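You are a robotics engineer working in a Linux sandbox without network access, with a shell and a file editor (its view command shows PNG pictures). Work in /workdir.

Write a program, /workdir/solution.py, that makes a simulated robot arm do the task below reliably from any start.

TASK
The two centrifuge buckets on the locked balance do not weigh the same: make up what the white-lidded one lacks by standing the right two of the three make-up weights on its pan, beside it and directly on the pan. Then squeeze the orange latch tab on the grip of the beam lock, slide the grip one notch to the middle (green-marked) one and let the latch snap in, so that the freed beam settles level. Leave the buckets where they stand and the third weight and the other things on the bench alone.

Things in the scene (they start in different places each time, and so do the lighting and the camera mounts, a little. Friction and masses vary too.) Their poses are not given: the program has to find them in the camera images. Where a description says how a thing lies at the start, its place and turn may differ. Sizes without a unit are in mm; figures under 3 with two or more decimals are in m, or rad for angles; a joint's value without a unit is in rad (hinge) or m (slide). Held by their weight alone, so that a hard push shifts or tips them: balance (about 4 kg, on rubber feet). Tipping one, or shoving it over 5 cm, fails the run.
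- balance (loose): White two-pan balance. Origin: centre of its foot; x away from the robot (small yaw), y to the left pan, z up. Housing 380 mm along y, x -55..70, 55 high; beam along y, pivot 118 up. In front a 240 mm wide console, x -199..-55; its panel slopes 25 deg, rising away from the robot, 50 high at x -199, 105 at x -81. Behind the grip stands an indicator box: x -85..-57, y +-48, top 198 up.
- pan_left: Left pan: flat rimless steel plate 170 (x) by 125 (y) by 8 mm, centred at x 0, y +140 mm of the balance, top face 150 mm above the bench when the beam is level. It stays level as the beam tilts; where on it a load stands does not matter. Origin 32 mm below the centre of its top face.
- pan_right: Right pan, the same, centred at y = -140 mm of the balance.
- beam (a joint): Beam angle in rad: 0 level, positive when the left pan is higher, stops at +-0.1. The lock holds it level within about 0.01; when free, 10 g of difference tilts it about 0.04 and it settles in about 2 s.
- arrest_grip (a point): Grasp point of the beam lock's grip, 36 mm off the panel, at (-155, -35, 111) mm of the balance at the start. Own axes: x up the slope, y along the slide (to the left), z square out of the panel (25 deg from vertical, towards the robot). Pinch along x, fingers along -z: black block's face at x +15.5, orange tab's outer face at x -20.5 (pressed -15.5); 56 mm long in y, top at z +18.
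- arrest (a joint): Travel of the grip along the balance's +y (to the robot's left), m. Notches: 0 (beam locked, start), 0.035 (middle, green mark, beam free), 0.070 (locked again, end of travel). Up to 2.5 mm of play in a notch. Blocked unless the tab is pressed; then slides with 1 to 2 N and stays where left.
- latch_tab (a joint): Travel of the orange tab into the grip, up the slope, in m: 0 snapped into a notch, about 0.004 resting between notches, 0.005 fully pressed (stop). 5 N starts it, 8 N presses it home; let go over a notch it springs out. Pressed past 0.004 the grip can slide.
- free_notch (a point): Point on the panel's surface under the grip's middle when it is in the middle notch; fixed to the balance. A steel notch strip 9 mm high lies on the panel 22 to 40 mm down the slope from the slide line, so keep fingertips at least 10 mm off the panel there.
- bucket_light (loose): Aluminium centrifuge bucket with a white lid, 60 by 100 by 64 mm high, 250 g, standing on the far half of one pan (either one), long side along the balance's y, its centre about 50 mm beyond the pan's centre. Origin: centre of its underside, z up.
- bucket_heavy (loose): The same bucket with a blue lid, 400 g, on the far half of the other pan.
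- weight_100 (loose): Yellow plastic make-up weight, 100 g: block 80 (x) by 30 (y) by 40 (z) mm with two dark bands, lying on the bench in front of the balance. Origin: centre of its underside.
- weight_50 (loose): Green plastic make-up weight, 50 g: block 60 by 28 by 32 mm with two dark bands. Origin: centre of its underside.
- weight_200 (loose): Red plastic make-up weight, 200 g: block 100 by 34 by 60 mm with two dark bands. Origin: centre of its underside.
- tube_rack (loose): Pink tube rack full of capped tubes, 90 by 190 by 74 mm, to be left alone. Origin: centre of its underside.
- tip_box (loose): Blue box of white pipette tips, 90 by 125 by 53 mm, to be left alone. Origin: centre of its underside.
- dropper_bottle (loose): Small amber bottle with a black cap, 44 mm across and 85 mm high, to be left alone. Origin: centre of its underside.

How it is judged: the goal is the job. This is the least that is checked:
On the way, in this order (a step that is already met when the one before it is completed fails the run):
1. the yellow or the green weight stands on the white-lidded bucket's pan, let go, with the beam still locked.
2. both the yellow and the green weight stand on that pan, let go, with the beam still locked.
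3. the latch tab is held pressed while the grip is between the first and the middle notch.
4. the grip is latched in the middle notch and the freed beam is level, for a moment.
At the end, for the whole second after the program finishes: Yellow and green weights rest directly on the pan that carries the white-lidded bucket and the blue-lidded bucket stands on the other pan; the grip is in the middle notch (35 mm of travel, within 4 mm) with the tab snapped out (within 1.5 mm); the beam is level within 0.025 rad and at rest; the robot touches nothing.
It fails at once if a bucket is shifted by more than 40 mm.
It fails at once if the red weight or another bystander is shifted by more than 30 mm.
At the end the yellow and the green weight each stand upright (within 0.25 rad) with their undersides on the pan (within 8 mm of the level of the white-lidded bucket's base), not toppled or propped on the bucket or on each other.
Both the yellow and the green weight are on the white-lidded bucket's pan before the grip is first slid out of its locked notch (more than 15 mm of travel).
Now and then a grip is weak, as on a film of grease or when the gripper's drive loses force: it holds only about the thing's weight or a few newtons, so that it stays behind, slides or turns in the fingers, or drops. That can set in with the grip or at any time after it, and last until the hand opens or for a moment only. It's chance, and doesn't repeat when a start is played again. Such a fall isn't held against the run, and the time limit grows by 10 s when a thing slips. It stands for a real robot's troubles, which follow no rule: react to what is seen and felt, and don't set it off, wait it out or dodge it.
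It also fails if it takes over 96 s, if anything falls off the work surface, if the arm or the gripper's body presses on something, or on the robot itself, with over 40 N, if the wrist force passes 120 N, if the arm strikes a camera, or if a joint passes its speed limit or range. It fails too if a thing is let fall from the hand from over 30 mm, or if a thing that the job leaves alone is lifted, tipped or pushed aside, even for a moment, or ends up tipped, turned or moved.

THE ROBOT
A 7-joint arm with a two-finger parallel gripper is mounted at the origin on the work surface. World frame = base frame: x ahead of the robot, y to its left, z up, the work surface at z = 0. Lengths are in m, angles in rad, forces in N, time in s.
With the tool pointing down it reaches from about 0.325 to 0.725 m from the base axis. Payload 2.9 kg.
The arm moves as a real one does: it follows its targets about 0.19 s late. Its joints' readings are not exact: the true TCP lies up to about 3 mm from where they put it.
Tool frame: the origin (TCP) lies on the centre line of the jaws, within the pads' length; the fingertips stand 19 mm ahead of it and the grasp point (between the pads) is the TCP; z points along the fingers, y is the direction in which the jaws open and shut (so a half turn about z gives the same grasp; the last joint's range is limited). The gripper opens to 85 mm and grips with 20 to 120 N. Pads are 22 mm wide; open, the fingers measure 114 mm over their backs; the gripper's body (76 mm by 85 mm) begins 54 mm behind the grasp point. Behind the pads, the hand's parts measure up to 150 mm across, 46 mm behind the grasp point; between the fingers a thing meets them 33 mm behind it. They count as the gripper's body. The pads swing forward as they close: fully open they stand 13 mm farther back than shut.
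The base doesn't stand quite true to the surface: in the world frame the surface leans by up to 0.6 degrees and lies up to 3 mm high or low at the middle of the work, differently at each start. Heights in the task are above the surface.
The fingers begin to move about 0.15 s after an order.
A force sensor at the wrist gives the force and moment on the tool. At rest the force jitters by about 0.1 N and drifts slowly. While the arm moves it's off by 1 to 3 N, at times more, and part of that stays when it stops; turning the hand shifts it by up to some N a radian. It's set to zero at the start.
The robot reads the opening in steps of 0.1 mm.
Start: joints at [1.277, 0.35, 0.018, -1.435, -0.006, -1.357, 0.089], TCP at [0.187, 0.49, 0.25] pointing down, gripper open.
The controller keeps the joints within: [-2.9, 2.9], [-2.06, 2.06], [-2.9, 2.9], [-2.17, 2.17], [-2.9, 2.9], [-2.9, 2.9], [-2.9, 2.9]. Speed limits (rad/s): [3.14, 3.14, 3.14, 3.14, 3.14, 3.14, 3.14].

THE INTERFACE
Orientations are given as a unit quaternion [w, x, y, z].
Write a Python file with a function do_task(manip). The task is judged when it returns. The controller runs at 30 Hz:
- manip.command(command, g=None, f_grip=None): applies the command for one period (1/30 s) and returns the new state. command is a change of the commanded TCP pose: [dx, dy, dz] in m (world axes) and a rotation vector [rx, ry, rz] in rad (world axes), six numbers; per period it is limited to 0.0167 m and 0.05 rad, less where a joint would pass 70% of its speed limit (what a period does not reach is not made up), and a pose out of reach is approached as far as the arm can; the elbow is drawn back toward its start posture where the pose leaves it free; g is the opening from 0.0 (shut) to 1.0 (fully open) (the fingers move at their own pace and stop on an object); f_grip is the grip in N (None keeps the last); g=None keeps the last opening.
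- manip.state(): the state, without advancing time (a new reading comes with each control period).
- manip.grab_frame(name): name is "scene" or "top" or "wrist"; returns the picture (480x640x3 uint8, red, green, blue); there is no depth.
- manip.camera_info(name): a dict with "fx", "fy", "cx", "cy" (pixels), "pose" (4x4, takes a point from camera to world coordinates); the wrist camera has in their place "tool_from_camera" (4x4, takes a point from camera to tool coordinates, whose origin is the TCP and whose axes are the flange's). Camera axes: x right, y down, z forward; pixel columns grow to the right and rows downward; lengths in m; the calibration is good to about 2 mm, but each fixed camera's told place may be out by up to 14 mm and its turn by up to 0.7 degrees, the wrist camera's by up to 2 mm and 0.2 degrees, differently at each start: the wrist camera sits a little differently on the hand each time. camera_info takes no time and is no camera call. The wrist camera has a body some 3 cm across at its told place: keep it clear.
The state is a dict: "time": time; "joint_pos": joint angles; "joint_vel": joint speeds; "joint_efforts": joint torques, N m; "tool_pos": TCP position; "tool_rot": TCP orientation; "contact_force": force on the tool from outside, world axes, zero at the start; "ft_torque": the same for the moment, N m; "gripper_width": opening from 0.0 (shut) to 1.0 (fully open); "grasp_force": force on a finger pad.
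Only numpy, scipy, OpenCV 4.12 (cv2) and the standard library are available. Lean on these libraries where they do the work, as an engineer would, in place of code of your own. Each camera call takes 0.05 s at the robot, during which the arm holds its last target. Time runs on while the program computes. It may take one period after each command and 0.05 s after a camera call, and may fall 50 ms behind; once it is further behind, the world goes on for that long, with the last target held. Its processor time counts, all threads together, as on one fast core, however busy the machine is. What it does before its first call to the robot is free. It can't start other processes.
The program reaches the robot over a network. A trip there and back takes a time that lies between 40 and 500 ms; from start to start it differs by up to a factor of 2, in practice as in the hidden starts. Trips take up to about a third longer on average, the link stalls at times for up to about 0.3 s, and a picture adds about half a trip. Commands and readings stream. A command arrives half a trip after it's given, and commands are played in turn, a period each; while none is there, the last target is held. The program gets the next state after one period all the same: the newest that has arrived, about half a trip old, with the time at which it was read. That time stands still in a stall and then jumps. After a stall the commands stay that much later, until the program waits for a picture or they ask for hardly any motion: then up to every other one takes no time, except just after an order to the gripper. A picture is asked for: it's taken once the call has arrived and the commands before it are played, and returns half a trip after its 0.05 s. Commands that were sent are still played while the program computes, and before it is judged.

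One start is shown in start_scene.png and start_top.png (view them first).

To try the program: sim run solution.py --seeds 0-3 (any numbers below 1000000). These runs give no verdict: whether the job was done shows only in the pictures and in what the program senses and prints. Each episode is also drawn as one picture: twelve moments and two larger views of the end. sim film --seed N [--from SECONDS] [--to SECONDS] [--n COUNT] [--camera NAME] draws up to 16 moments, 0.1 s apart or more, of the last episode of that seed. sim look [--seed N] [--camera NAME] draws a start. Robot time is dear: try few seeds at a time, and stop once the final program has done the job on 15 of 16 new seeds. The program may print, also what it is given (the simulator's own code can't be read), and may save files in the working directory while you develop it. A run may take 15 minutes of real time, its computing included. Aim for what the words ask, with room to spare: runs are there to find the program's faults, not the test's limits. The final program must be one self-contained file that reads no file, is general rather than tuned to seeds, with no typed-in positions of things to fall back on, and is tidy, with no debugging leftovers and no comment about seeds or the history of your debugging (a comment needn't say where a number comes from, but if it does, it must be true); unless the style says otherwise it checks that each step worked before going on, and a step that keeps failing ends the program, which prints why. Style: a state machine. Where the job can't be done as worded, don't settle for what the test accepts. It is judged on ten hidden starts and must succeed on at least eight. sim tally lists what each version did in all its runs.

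```bash
cd /workdir; ls -la; sim --help; nproc
```

View /workdir/start_scene.png

View /workdir/start_top.png

```text
total 800
drwxr-xr-x  3 agent agent   4096 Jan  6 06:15 .
drwxr-xr-x 23 root  root    4096 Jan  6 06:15 ..
drwxr-xr-x  2 agent agent   4096 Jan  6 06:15 pics
-rw-r--r--  1 agent agent 397984 Jan  1  1970 start_scene.png
-rw-r--r--  1 agent agent 402265 Jan  1  1970 start_top.png
usage: sim [-h] {run,look,film,tally} ...

positional arguments:
  {run,look,film,tally}

options:
  -h, --help            show this help message and exit
4
```

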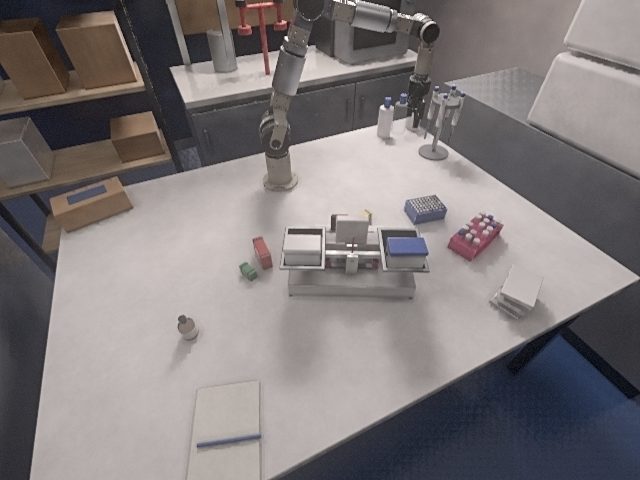

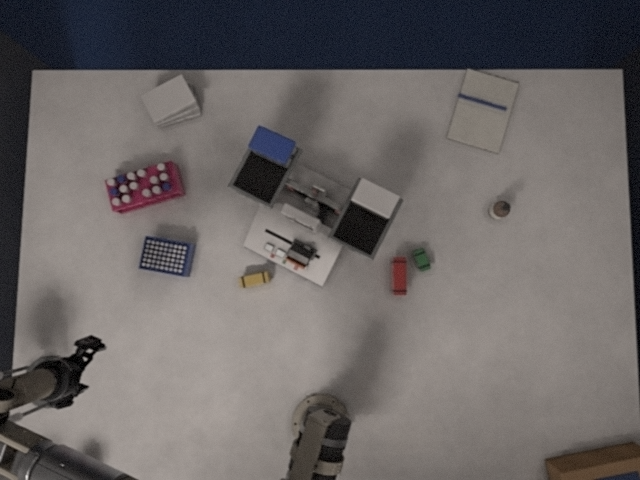

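```bash
cd /workdir; for c in run look film tally; do sim $c --help; done; ls pics; python3 -c "import cv2,scipy,numpy;print(cv2.__version__,scipy.__version__,numpy.__version__)"; python3 -c "import matplotlib"; sim look --seed 1 --camera top; sim look --seed 1 --camera wrist
```

```text
usage: sim run [-h] [--seeds SEEDS] [--film] program

positional arguments:
  program

options:
  -h, --help     show this help message and exit
  --seeds SEEDS
  --film
usage: sim look [-h] [--seed SEED] [--camera CAMERA]

options:
  -h, --help       show this help message and exit
  --seed SEED
  --camera CAMERA
usage: sim film [-h] [--seed SEED] [--from START] [--to STOP] [--n N]
                [--camera CAMERA]

options:
  -h, --help       show this help message and exit
  --seed SEED
  --from START
  --to STOP
  --n N
  --camera CAMERA
usage: sim tally [-h] [program]

positional arguments:
  program

options:
  -h, --help  show this help message and exit
4.12.0 1.16.1 2.3.5
picture: /workdir/pics/look_1.png
picture: /workdir/pics/look_2.png
Traceback (most recent call last):
  File "<string>", line 1, in <module>
    import matplotlib
ModuleNotFoundError: No module named 'matplotlib'
```

```bash
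cd /workdir; for s in 2 3 4 5 6 7 8 9; do sim look --seed $s --camera top; done; python3 -c "
import cv2,numpy as np
I=[cv2.imread(f'pics/look_{i}.png') for i in [1,3,4,5,6,7,8,9,10]]
print(I[0].shape)
cv2.imwrite('m.png',np.vstack([np.hstack(I[i:i+3]) for i in (0,3,6)]))"
```

View /workdir/m.png

View /workdir/pics/look_2.png

```text
picture: /workdir/pics/look_3.png
picture: /workdir/pics/look_4.png
picture: /workdir/pics/look_5.png
picture: /workdir/pics/look_6.png
picture: /workdir/pics/look_7.png
picture: /workdir/pics/look_8.png
picture: /workdir/pics/look_9.png
picture: /workdir/pics/look_10.png
(480, 640, 3)
```

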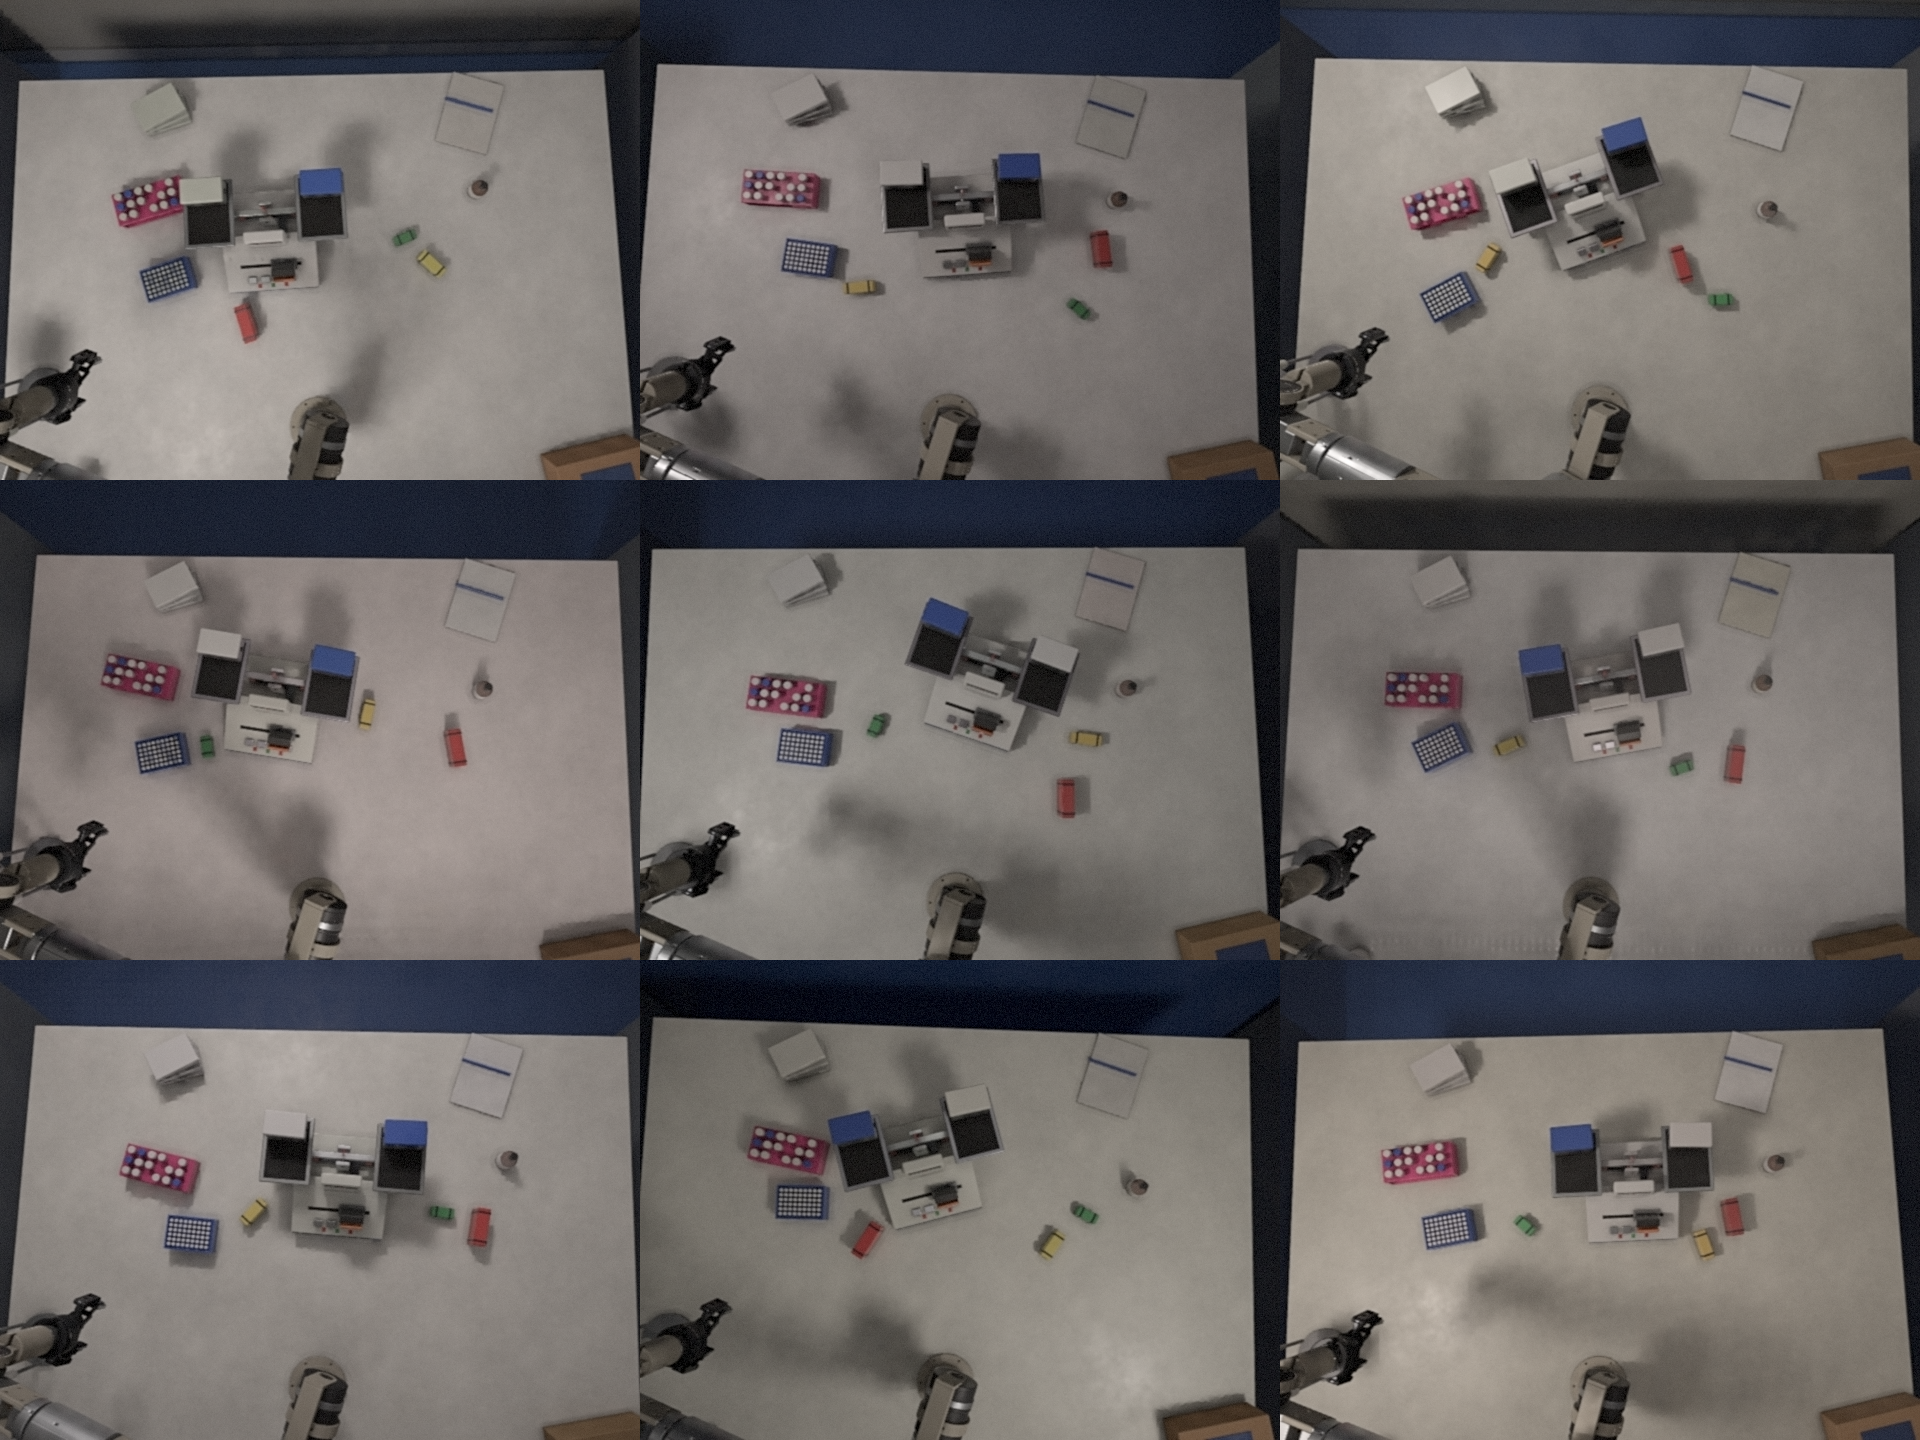

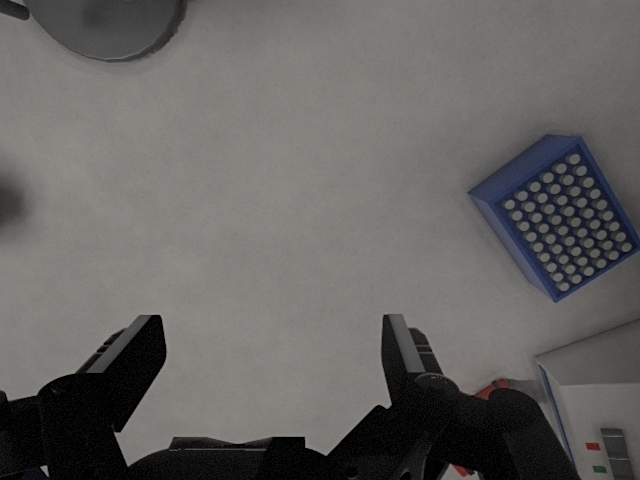

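```bash
cd /workdir; mkdir -p d; cat > p0.py <<'E'
import numpy as np, cv2, pickle, time
def do_task(m):
    np.set_printoptions(precision=4,suppress=True)
    print(m.state())
    for n in ['top','scene','wrist']:
        print(n,m.camera_info(n))
        t=m.state()['time']; im=m.grab_frame(n); print(t,m.state()['time'])
    for i in range(40):
        s=m.command([0.003 if i<20 else 0,0,0.002 if i<20 else 0,0,0,0],g=0.5 if i>5 else None)
        print(i,round(s['time'],3),s['tool_pos'],s['gripper_width'],s['contact_force'])
E
sim run p0.py --seeds 1
```

```text
seed 1: ran (3.12 s)
  peaks (forces smoothed over 0.04 s; joint_speed as a share of its limit): {'wrist_N': 1.36, 'joint_speed': 0.08}
  printed:
    {'time': 0.0, 'joint_pos': array([ 1.2811,  0.3498,  0.0224, -1.4348, -0.0058, -1.3565,  0.091 ]), 'joint_vel': array([-0.0033, -0.0007,  0.0014,  0.0026, -0.0304,  0.0032,  0.0012]), 'joint_efforts': array([ -0.2165, -35.1484,  -1.2574,  17.3206,  -2.1872,   0.0073,
             0.0045]), 'tool_pos': array([0.1833, 0.4924, 0.25  ]), 'tool_rot': array([-0.0009,  0.8218,  0.5697, -0.0004]), 'contact_force': array([0., 0., 0.]), 'ft_torque': array([ 0.0041, -0.0093,  0.0028]), 'grasp_force': 0.0, 'gripper_width': 0.9997072599531617}
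    top {'fx': 455.35682585769325, 'fy': 455.35682585769325, 'cx': 328.80039805426793, 'cy': 238.5268683311295, 'pose': array([[-0.0199, -0.9962,  0.0844,  0.3877],
           [-0.9998,  0.0204,  0.0054, -0.0266],
           [-0.0071, -0.0843, -0.9964,  1.2661],
           [ 0.    ,  0.    ,  0.    ,  1.    ]])}
    0.0 0.1083
    scene {'fx': 327.56097088550274, 'fy': 327.56097088550274, 'cx': 316.3811939794349, 'cy': 240.9517427274748, 'pose': array([[ 0.4669,  0.6118, -0.6386,  1.1505],
           [ 0.8843, -0.3175,  0.3424, -0.377 ],
           [ 0.0067, -0.7245, -0.6892,  0.813 ],
           [ 0.    ,  0.    ,  0.    ,  1.    ]])}
    0.1083 0.25
    wrist {'fx': 376.15824717157324, 'fy': 376.15824717157324, 'cx': 322.9238205798666, 'cy': 240.2420679571134, 'tool_from_camera': array([[-0.0004, -0.9497, -0.3131,  0.0803],
           [ 1.    , -0.0003, -0.0002,  0.0174],
           [ 0.0001, -0.3131,  0.9497, -0.1243],
           [ 0.    ,  0.    ,  0.    ,  1.    ]])}
    0.25 0.4
    0 0.433 [0.1836 0.4924 0.2501] 0.9997072599531617 [ 0.3266  0.0805 -0.0755]
    1 0.458 [0.1835 0.4924 0.2501] 0.9997072599531617 [ 0.1533 -0.0089 -0.0432]
    2 0.5 [0.1835 0.4924 0.2501] 0.9997072599531617 [0.4688 0.0804 0.1707]
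    3 0.533 [0.1836 0.4925 0.2502] 0.9997072599531617 [ 0.1371  0.1308 -0.1872]
    4 0.567 [0.1837 0.4928 0.2507] 0.9997072599531617 [ 0.0692  0.3266 -0.1188]
    5 0.6 [0.1846 0.4929 0.2517] 0.9997072599531617 [-0.2043  0.2623 -0.4216]
    6 0.625 [0.1857 0.4929 0.2528] 0.9997072599531617 [ 0.0214  0.3841 -0.4458]
    7 0.667 [0.1882 0.4927 0.255 ] 0.9997072599531617 [-0.1831  0.369  -0.7395]
    8 0.7 [0.1907 0.4925 0.2571] 0.9997072599531617 [ 0.1209  0.0561 -0.8598]
    9 0.725 [0.1929 0.4923 0.2589] 0.9997072599531617 [-0.1314 -0.0478 -1.1487]
    10 0.767 [0.1968 0.4919 0.2617] 0.9997072599531617 [0.4588 0.4148 0.1399]
    11 0.8 [0.2    0.4916 0.2635] 0.9997072599531617 [ 0.219  -0.2835  0.2571]
    12 0.833 [0.2032 0.4913 0.2651] 0.9836065573770492 [0.0786 0.0623 0.1968]
    13 0.858 [0.2057 0.4912 0.2663] 0.9470140515222483 [-0.0073  0.0297 -0.291 ]
    14 0.9 [0.2097 0.491  0.2683] 0.8840749414519906 [0.3885 0.2885 0.0664]
    15 0.925 [0.2121 0.4909 0.2695] 0.8445550351288055 [-0.0348  0.2653 -0.3551]
    16 0.967 [0.216  0.4908 0.2716] 0.7757611241217799 [ 0.6514  0.2394 -0.1362]
    17 1.0 [0.2191 0.4907 0.2732] 0.7201405152224823 [ 0.3481 -0.1323  0.5982]
    18 1.033 [0.2223 0.4906 0.275 ] 0.663056206088993 [ 0.0636 -0.3668  0.6378]
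    19 1.067 [0.2254 0.4906 0.2767] 0.6045081967213115 [-0.0633 -0.1127 -0.0031]
    20 1.092 [0.2278 0.4905 0.2781] 0.5591334894613583 [-0.0997  0.305   0.1376]
    21 1.133 [0.2317 0.4904 0.2804] 0.504976580796253 [ 0.0382  0.212  -0.2151]
    22 1.167 [0.2349 0.4903 0.2822] 0.5005854800936769 [-0.1645 -0.0922 -0.5306]
    23 1.2 [0.238  0.4902 0.2841] 0.5005854800936769 [0.3646 0.3031 0.036 ]
    24 1.233 [0.2412 0.4899 0.2857] 0.5005854800936769 [0.4433 0.3874 0.3868]
    25 1.267 [0.244  0.4894 0.287 ] 0.5005854800936769 [0.7285 0.3736 0.5847]
    26 1.3 [0.2464 0.4889 0.288 ] 0.5005854800936769 [0.3798 0.0456 1.0073]
    27 1.325 [0.2481 0.4885 0.2885] 0.5005854800936769 [0.6608 0.2995 0.6054]
    28 1.358 [0.2501 0.4878 0.289 ] 0.5005854800936769 [0.6765 0.046  0.3639]
    29 1.4 [0.252  0.487  0.2895] 0.5005854800936769 [ 1.9299 -0.645   0.1148]
    30 1.425 [0.2521 0.4869 0.2897] 0.5005854800936769 [ 1.5684 -0.3897  0.2119]
    31 1.467 [0.2511 0.4875 0.2899] 0.5005854800936769 [ 1.1325 -0.1565 -0.2183]
    32 1.467 [0.2511 0.4875 0.2899] 0.5005854800936769 [ 1.1325 -0.1565 -0.2183]
    33 1.533 [0.2482 0.4896 0.2899] 0.5005854800936769 [0.3435 0.3633 0.0919]
    34 1.567 [0.2467 0.4905 0.29  ] 0.5005854800936769 [ 0.532   0.3303 -0.1584]
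    35 1.6 [0.2452 0.4914 0.2901] 0.5005854800936769 [ 0.459   0.8359 -0.4528]
    36 1.625 [0.2442 0.4918 0.2901] 0.5005854800936769 [-1.9935  1.333  -0.193 ]
    37 1.667 [0.2447 0.4916 0.2901] 0.5005854800936769 [ 0.3962  0.3956 -0.074 ]
    38 1.7 [0.2456 0.4912 0.2902] 0.5005854800936769 [ 0.4502 -0.2514  0.0377]
    39 1.725 [0.2461 0.4909 0.2902] 0.5005854800936769 [ 0.3732 -0.2539  0.1378]
seed 1 drawn, picture: /workdir/pics/film_1_1.png
1 run
```

```bash
cd /workdir; mkdir -p tops; for s in $(seq 10 45); do f=$(sim look --seed $s --camera top | sed 's/picture: //'); mv $f tops/$s.png; done; i=1; for k in 1 3 4 5 6 7 8 9 10; do cp pics/look_$k.png tops/$i.png; i=$((i+1)); done; cp start_top.png tops/0.png; python3 -c "
import cv2,numpy as np
I=[cv2.imread(f'tops/{i}.png')[100:380,90:540] for i in range(10,46)]
cv2.imwrite('m.png',np.vstack([np.hstack(I[i:i+4]) for i in range(0,20,4)]))
cv2.imwrite('m3.png',np.vstack([np.hstack(I[i:i+4]) for i in range(20,36,4)]))
cv2.imwrite('m2.png',cv2.resize(cv2.imread('tops/4.png')[130:330,130:400],None,fx=4,fy=4,interpolation=cv2.INTER_CUBIC))"
```

View /workdir/m.png

View /workdir/m3.png

View /workdir/m2.png

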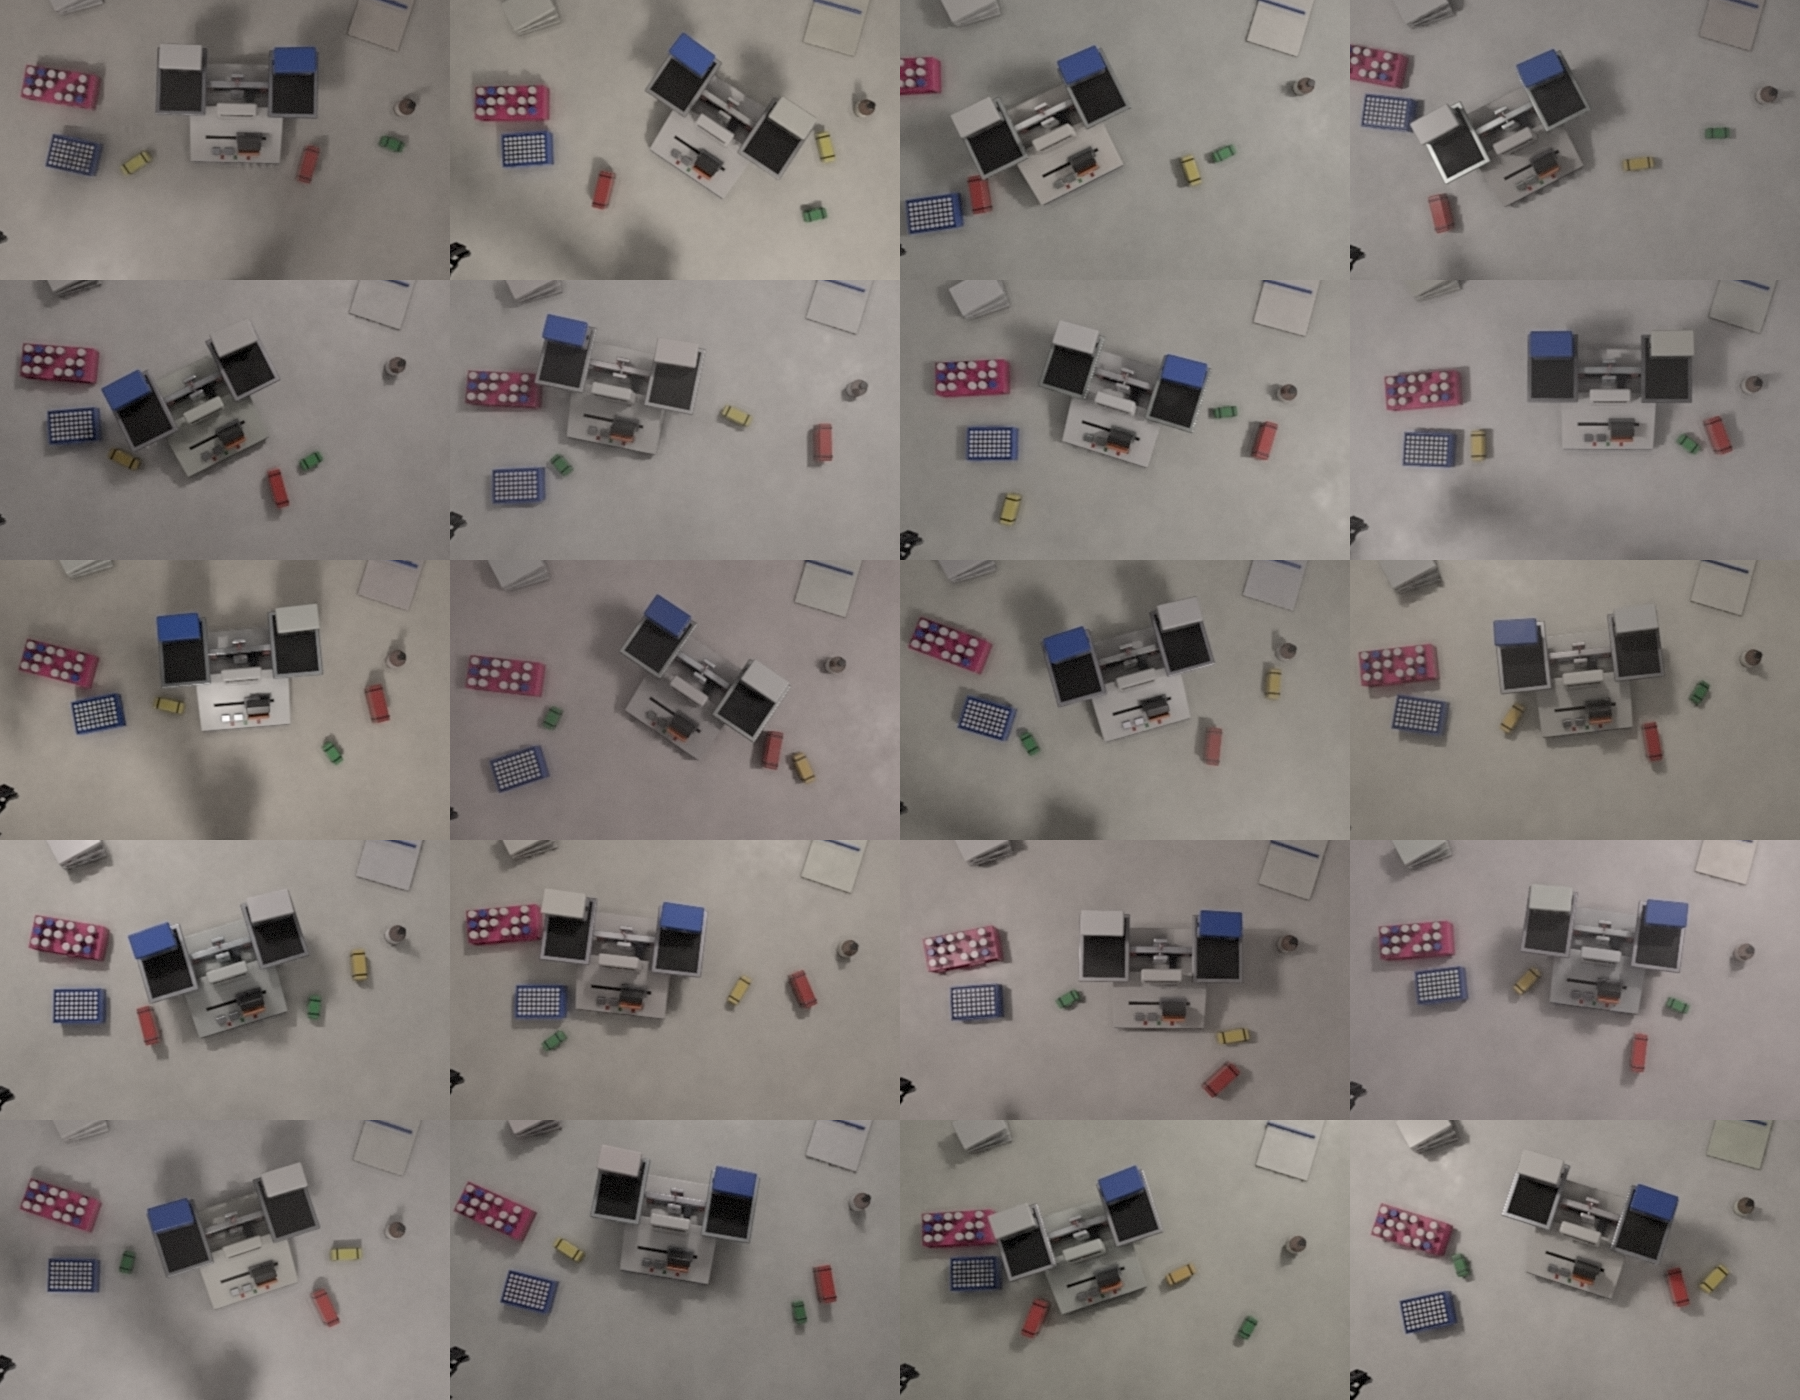

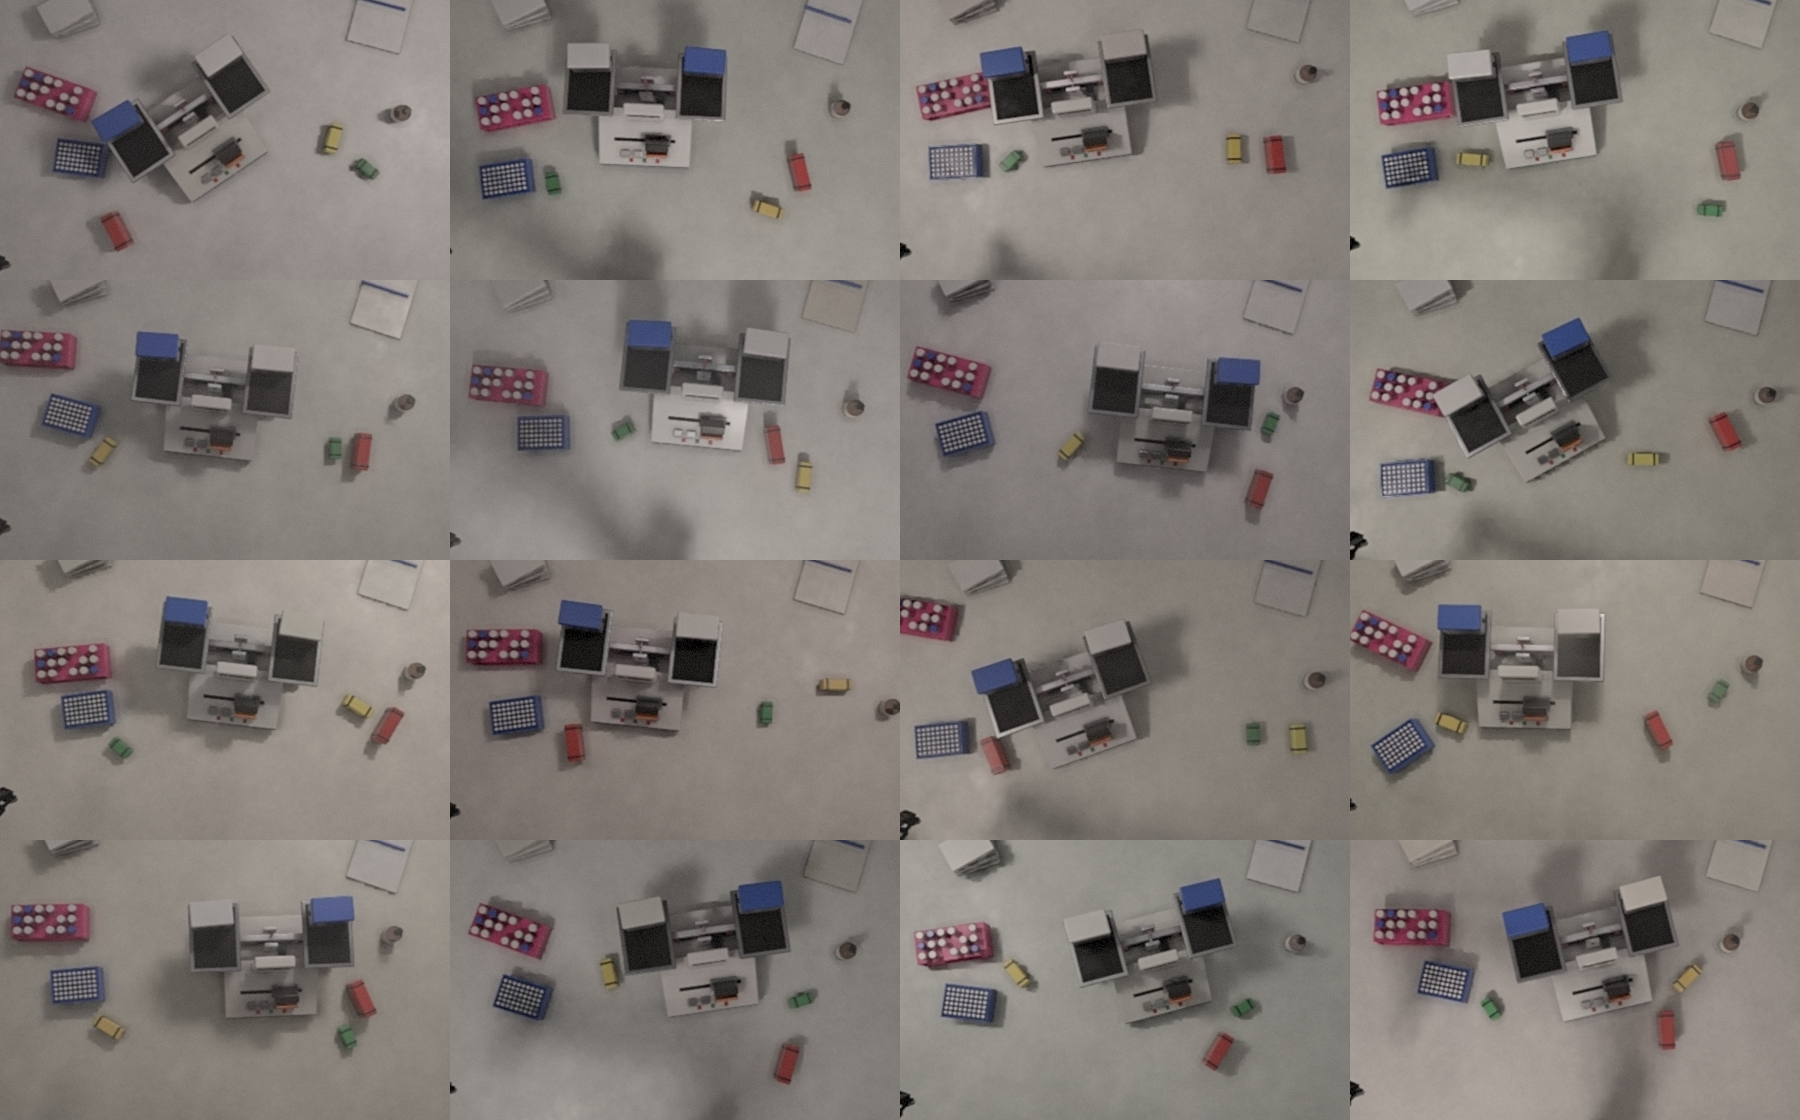

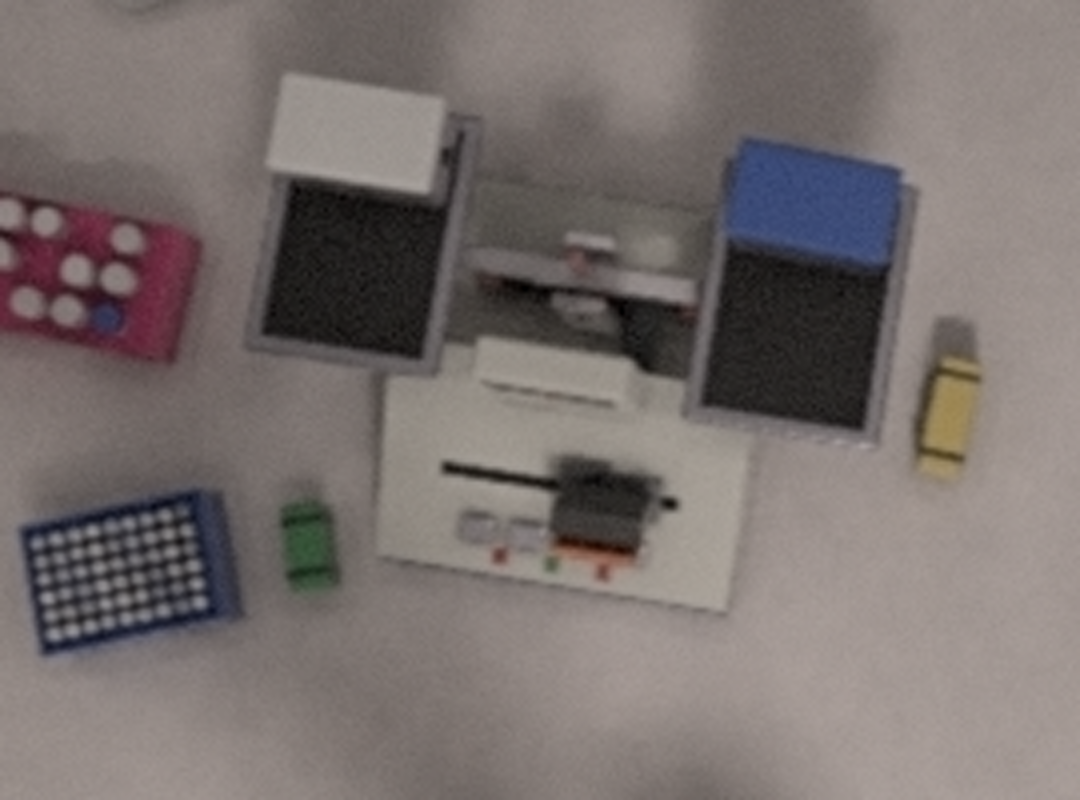

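```bash
cd /workdir; cat > p1.py <<'E'
import numpy as np, cv2, pickle, time
from scipy.spatial.transform import Rotation as Rot
def quat(q): return Rot.from_quat([q[1],q[2],q[3],q[0]])
def down(yaw): return Rot.from_euler('z',yaw)*Rot.from_euler('x',np.pi)
def back(ci,uv,z):
    d=ci['pose'][:3,:3]@np.array([(uv[0]-ci['cx'])/ci['fx'],(uv[1]-ci['cy'])/ci['fy'],1]); o=ci['pose'][:3,3]
    return o+d*(z-o[2])/d[2]
def blobs(mask):
    n,l,st,c=cv2.connectedComponentsWithStats(mask.astype(np.uint8)); return [(st[i,4],c[i]) for i in range(1,n)]
def do_task(m):
    np.set_printoptions(precision=4,suppress=True)
    s=m.state(); P=[s['tool_pos'].copy(),quat(s['tool_rot'])]; D={}; log=[]
    def step(p,R,g=None):
        s=m.command(np.r_[p-P[0],(R*P[1].inv()).as_rotvec()],g=g); P[0]=p;P[1]=R
        log.append((s,p,R.as_quat()))
    def move(p,R,g=None):
        p=np.array(p);p0,R0=P; rv=(R*R0.inv()).as_rotvec(); d=np.linalg.norm(p-p0)
        T=max(1.875*d/0.35,1.875*np.linalg.norm(rv)/1.2,np.sqrt(5.8*d/0.8),0.5); n=int(T*30)+1
        for i in range(1,n+1):
            u=i/n;u=u**3*(10-15*u+6*u*u); step(p0+u*(p-p0),Rot.from_rotvec(rv*u)*R0,g)
        for i in range(20): step(p,R)
    def snap(k,n='wrist'):
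        im=m.grab_frame(n); s=m.state(); D[k]=(im,s,m.camera_info(n)); print(k,s['time'],s['joint_pos'],s['tool_pos']-P[0],(quat(s['tool_rot'])*P[1].inv()).as_rotvec(),s['contact_force']); return im
    im=snap('top','top'); snap('scene','scene'); ci=m.camera_info('top')
    b=cv2.GaussianBlur(im,(0,0),1); hsv=cv2.cvtColor(b,cv2.COLOR_RGB2HSV)
    dark=cv2.morphologyEx((hsv[...,2]<0.5*np.median(hsv[...,2])).astype(np.uint8),cv2.MORPH_OPEN,np.ones((15,15)))
    c=[back(ci,c,0.15) for a,c in blobs(dark) if 1000<a<3000]; c=[p for p in c if 0.35<p[0]<0.8 and abs(p[1])<0.35]; c.sort(key=lambda p:p[1]); print(c)
    d=c[1]-c[0]; yaw=np.arctan2(d[1],d[0])-np.pi/2; Rb=Rot.from_euler('z',yaw); o=(c[0]+c[1])/2+Rb.apply([0.028,0,-0.15]); print(o,yaw)
    D['bal']=(o,yaw)
    B=lambda *p:o+Rb.apply(p)
    move(P[0]+[0.05,-0.05,0.08],P[1])
    move(B(-0.13,0,0.36),down(yaw)); snap('over')
    move(B(-0.035,0.14,0.27),down(yaw)); snap('panl')
    for k,(lo,hi) in dict(y=(18,35),g=(50,85)).items():
        a,c=max(blobs((hsv[...,0]>lo)&(hsv[...,0]<hi)&(hsv[...,1]>90)&(hsv[...,2]>50)&(np.arange(480)[:,None]>120)&(np.arange(480)[:,None]<380)),key=lambda t:t[0]); p=back(ci,c,0.035)
        move([p[0],p[1],0.27],down(np.arctan2(p[1],p[0]))); snap(k+'hi')
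        move([p[0],p[1],0.19],P[1]); snap(k+'lo')
        move([p[0],p[1],0.27],P[1])
    t=np.radians(25); u=Rb.apply([np.cos(t),0,np.sin(t)]); n=Rb.apply([-np.sin(t),0,np.cos(t)])
    for sg in (1,-1):
        x=Rb.apply([0,sg,0]); R=Rot.from_matrix(np.c_[x,np.cross(-n,x),-n])
        move(B(-0.155,-0.035,0.27),down(yaw))
        move(B(-0.155,-0.035,0.111)+n*0.12,R); snap(f'g{sg}hi')
        move(B(-0.155,-0.035,0.111)+n*0.07,R,g=0.75); snap(f'g{sg}lo')
    snap('top2','top'); snap('scene2','scene')
    D['log']=log
    pickle.dump(D,open(f'd/e{int(abs(yaw)*1000)}.pkl','wb'))
E
sim run p1.py --seeds 4; sim run p1.py --seeds 11; ls d
```

```text
seed 4: stopped at 13.08 s: the program stopped with an error, or used up its computing time (13.08 s)
  peaks (forces smoothed over 0.04 s; joint_speed as a share of its limit): {'wrist_N': 1.5, 'joint_speed': 0.18}
  printed:
    Traceback (most recent call last):
      File "/workdir/p1.py", line 35, in do_task
        a,c=max(blobs((hsv[...,0]>lo)&(hsv[...,0]<hi)&(hsv[...,1]>90)&(hsv[...,2]>50)&(np.arange(480)[:,None]>120)&(np.arange(480)[:,None]<380)),key=lambda t:t[0]); p=back(ci,c,0.035)
            ~~~^^^^^^^^^^^^^^^^^^^^^^^^^^^^^^^^^^^^^^^^^^^^^^^^^^^^^^^^^^^^^^^^^^^^^^^^^^^^^^^^^^^^^^^^^^^^^^^^^^^^^^^^^^^^^^^^^^^^^^^^^^^^^^^^^^^^^^^^^^^^^^^^^^^^
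    ValueError: max() iterable argument is empty
    top 0.1333 [ 1.281   0.3546  0.0223 -1.4412 -0.0061 -1.356   0.0909] [0.0001 0.     0.0002] [ 0.0004 -0.0002 -0.0001] [ 0.4662 -0.0829  0.7103]
    scene 0.3 [ 1.281   0.3547  0.0223 -1.4413 -0.0061 -1.3561  0.0909] [ 0.0001 -0.      0.0001] [ 0.0002 -0.0001 -0.0002] [ 0.5142 -0.3413  0.5428]
    [array([ 0.5501, -0.021 ,  0.15  ]), array([0.5907, 0.2536, 0.15  ])]
    [ 0.5981  0.1122 -0.    ] -0.14706020371834128
    over 5.05 [ 0.52    0.2878 -0.2153 -1.234   0.0552 -1.6176  0.4701] [0.0047 0.0003 0.0055] [-0.0027 -0.0098 -0.0066] [0.5623 1.3107 0.4664]
    panl 7.0917 [ 0.4726  0.637   0.0189 -0.9323 -0.0183 -1.5632  0.6419] [0.0058 0.0005 0.0052] [-0.0019 -0.0114 -0.0071] [0.5193 0.925  0.6404]
    yhi 10.0 [-0.0923  0.3672 -0.079  -1.3504  0.0276 -1.4145  0.0708] [0.0046 0.0004 0.0054] [-0.0028 -0.0102 -0.0064] [0.4853 0.9458 0.6865]
    ylo 11.6167 [-0.1122  0.4084 -0.0495 -1.5049  0.0192 -1.2189  0.0769] [0.0046 0.0002 0.005 ] [-0.0032 -0.0096 -0.0066] [0.3072 1.3325 0.634 ]
seed 4 drawn, picture: /workdir/pics/film_2_4.png
1 run
seed 11: stopped at 13.90 s: the program stopped with an error, or used up its computing time (13.9 s)
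  peaks (forces smoothed over 0.04 s; joint_speed as a share of its limit): {'wrist_N': 1.37, 'joint_speed': 0.2}
  printed:
    Traceback (most recent call last):
      File "/workdir/p1.py", line 35, in do_task
        a,c=max(blobs((hsv[...,0]>lo)&(hsv[...,0]<hi)&(hsv[...,1]>90)&(hsv[...,2]>50)&(np.arange(480)[:,None]>120)&(np.arange(480)[:,None]<380)),key=lambda t:t[0]); p=back(ci,c,0.035)
            ~~~^^^^^^^^^^^^^^^^^^^^^^^^^^^^^^^^^^^^^^^^^^^^^^^^^^^^^^^^^^^^^^^^^^^^^^^^^^^^^^^^^^^^^^^^^^^^^^^^^^^^^^^^^^^^^^^^^^^^^^^^^^^^^^^^^^^^^^^^^^^^^^^^^^^^
    ValueError: max() iterable argument is empty
    top 0.1333 [ 1.2728  0.3547  0.0223 -1.4347 -0.0062 -1.3567  0.0905] [0. 0. 0.] [ 0.0001 -0.0001  0.    ] [0.0309 0.134  0.0361]
    scene 0.2917 [ 1.2728  0.3547  0.0223 -1.4346 -0.0063 -1.3567  0.0905] [0.     0.0001 0.0001] [ 0.0001 -0.0001  0.    ] [0.0823 0.0423 0.0067]
    [array([ 0.4603, -0.2277,  0.15  ]), array([0.6148, 0.0056, 0.15  ])]
    [ 0.5609 -0.1265 -0.    ] -0.5848675825358338
    over 5.625 [ 0.228   0.2225 -0.3149 -1.3286  0.0651 -1.5972  0.5057] [ 0.0002 -0.0003  0.0032] [-0.0036 -0.0035  0.0015] [-0.6159  0.5453  0.1137]
    panl 7.6667 [ 0.1166  0.5648 -0.05   -1.0631  0.0228 -1.5112  0.6567] [ 0.0015 -0.0004  0.0021] [-0.0038 -0.0034  0.0013] [-0.4497  0.7371  0.5037]
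    yhi 10.8083 [-0.6212  0.5538 -0.0178 -1.0776  0.0077 -1.5064  0.0654] [ 0.001  -0.0012  0.0019] [-0.0036 -0.0021  0.0018] [-0.2945  0.499   0.1206]
    ylo 12.4333 [-0.638   0.5765  0.0112 -1.248  -0.008  -1.3133  0.0759] [-0.0002 -0.0005  0.0024] [-0.0036 -0.0021  0.0014] [-0.2693  0.7844  0.2261]
seed 11 drawn, picture: /workdir/pics/film_3_11.png
1 run
```

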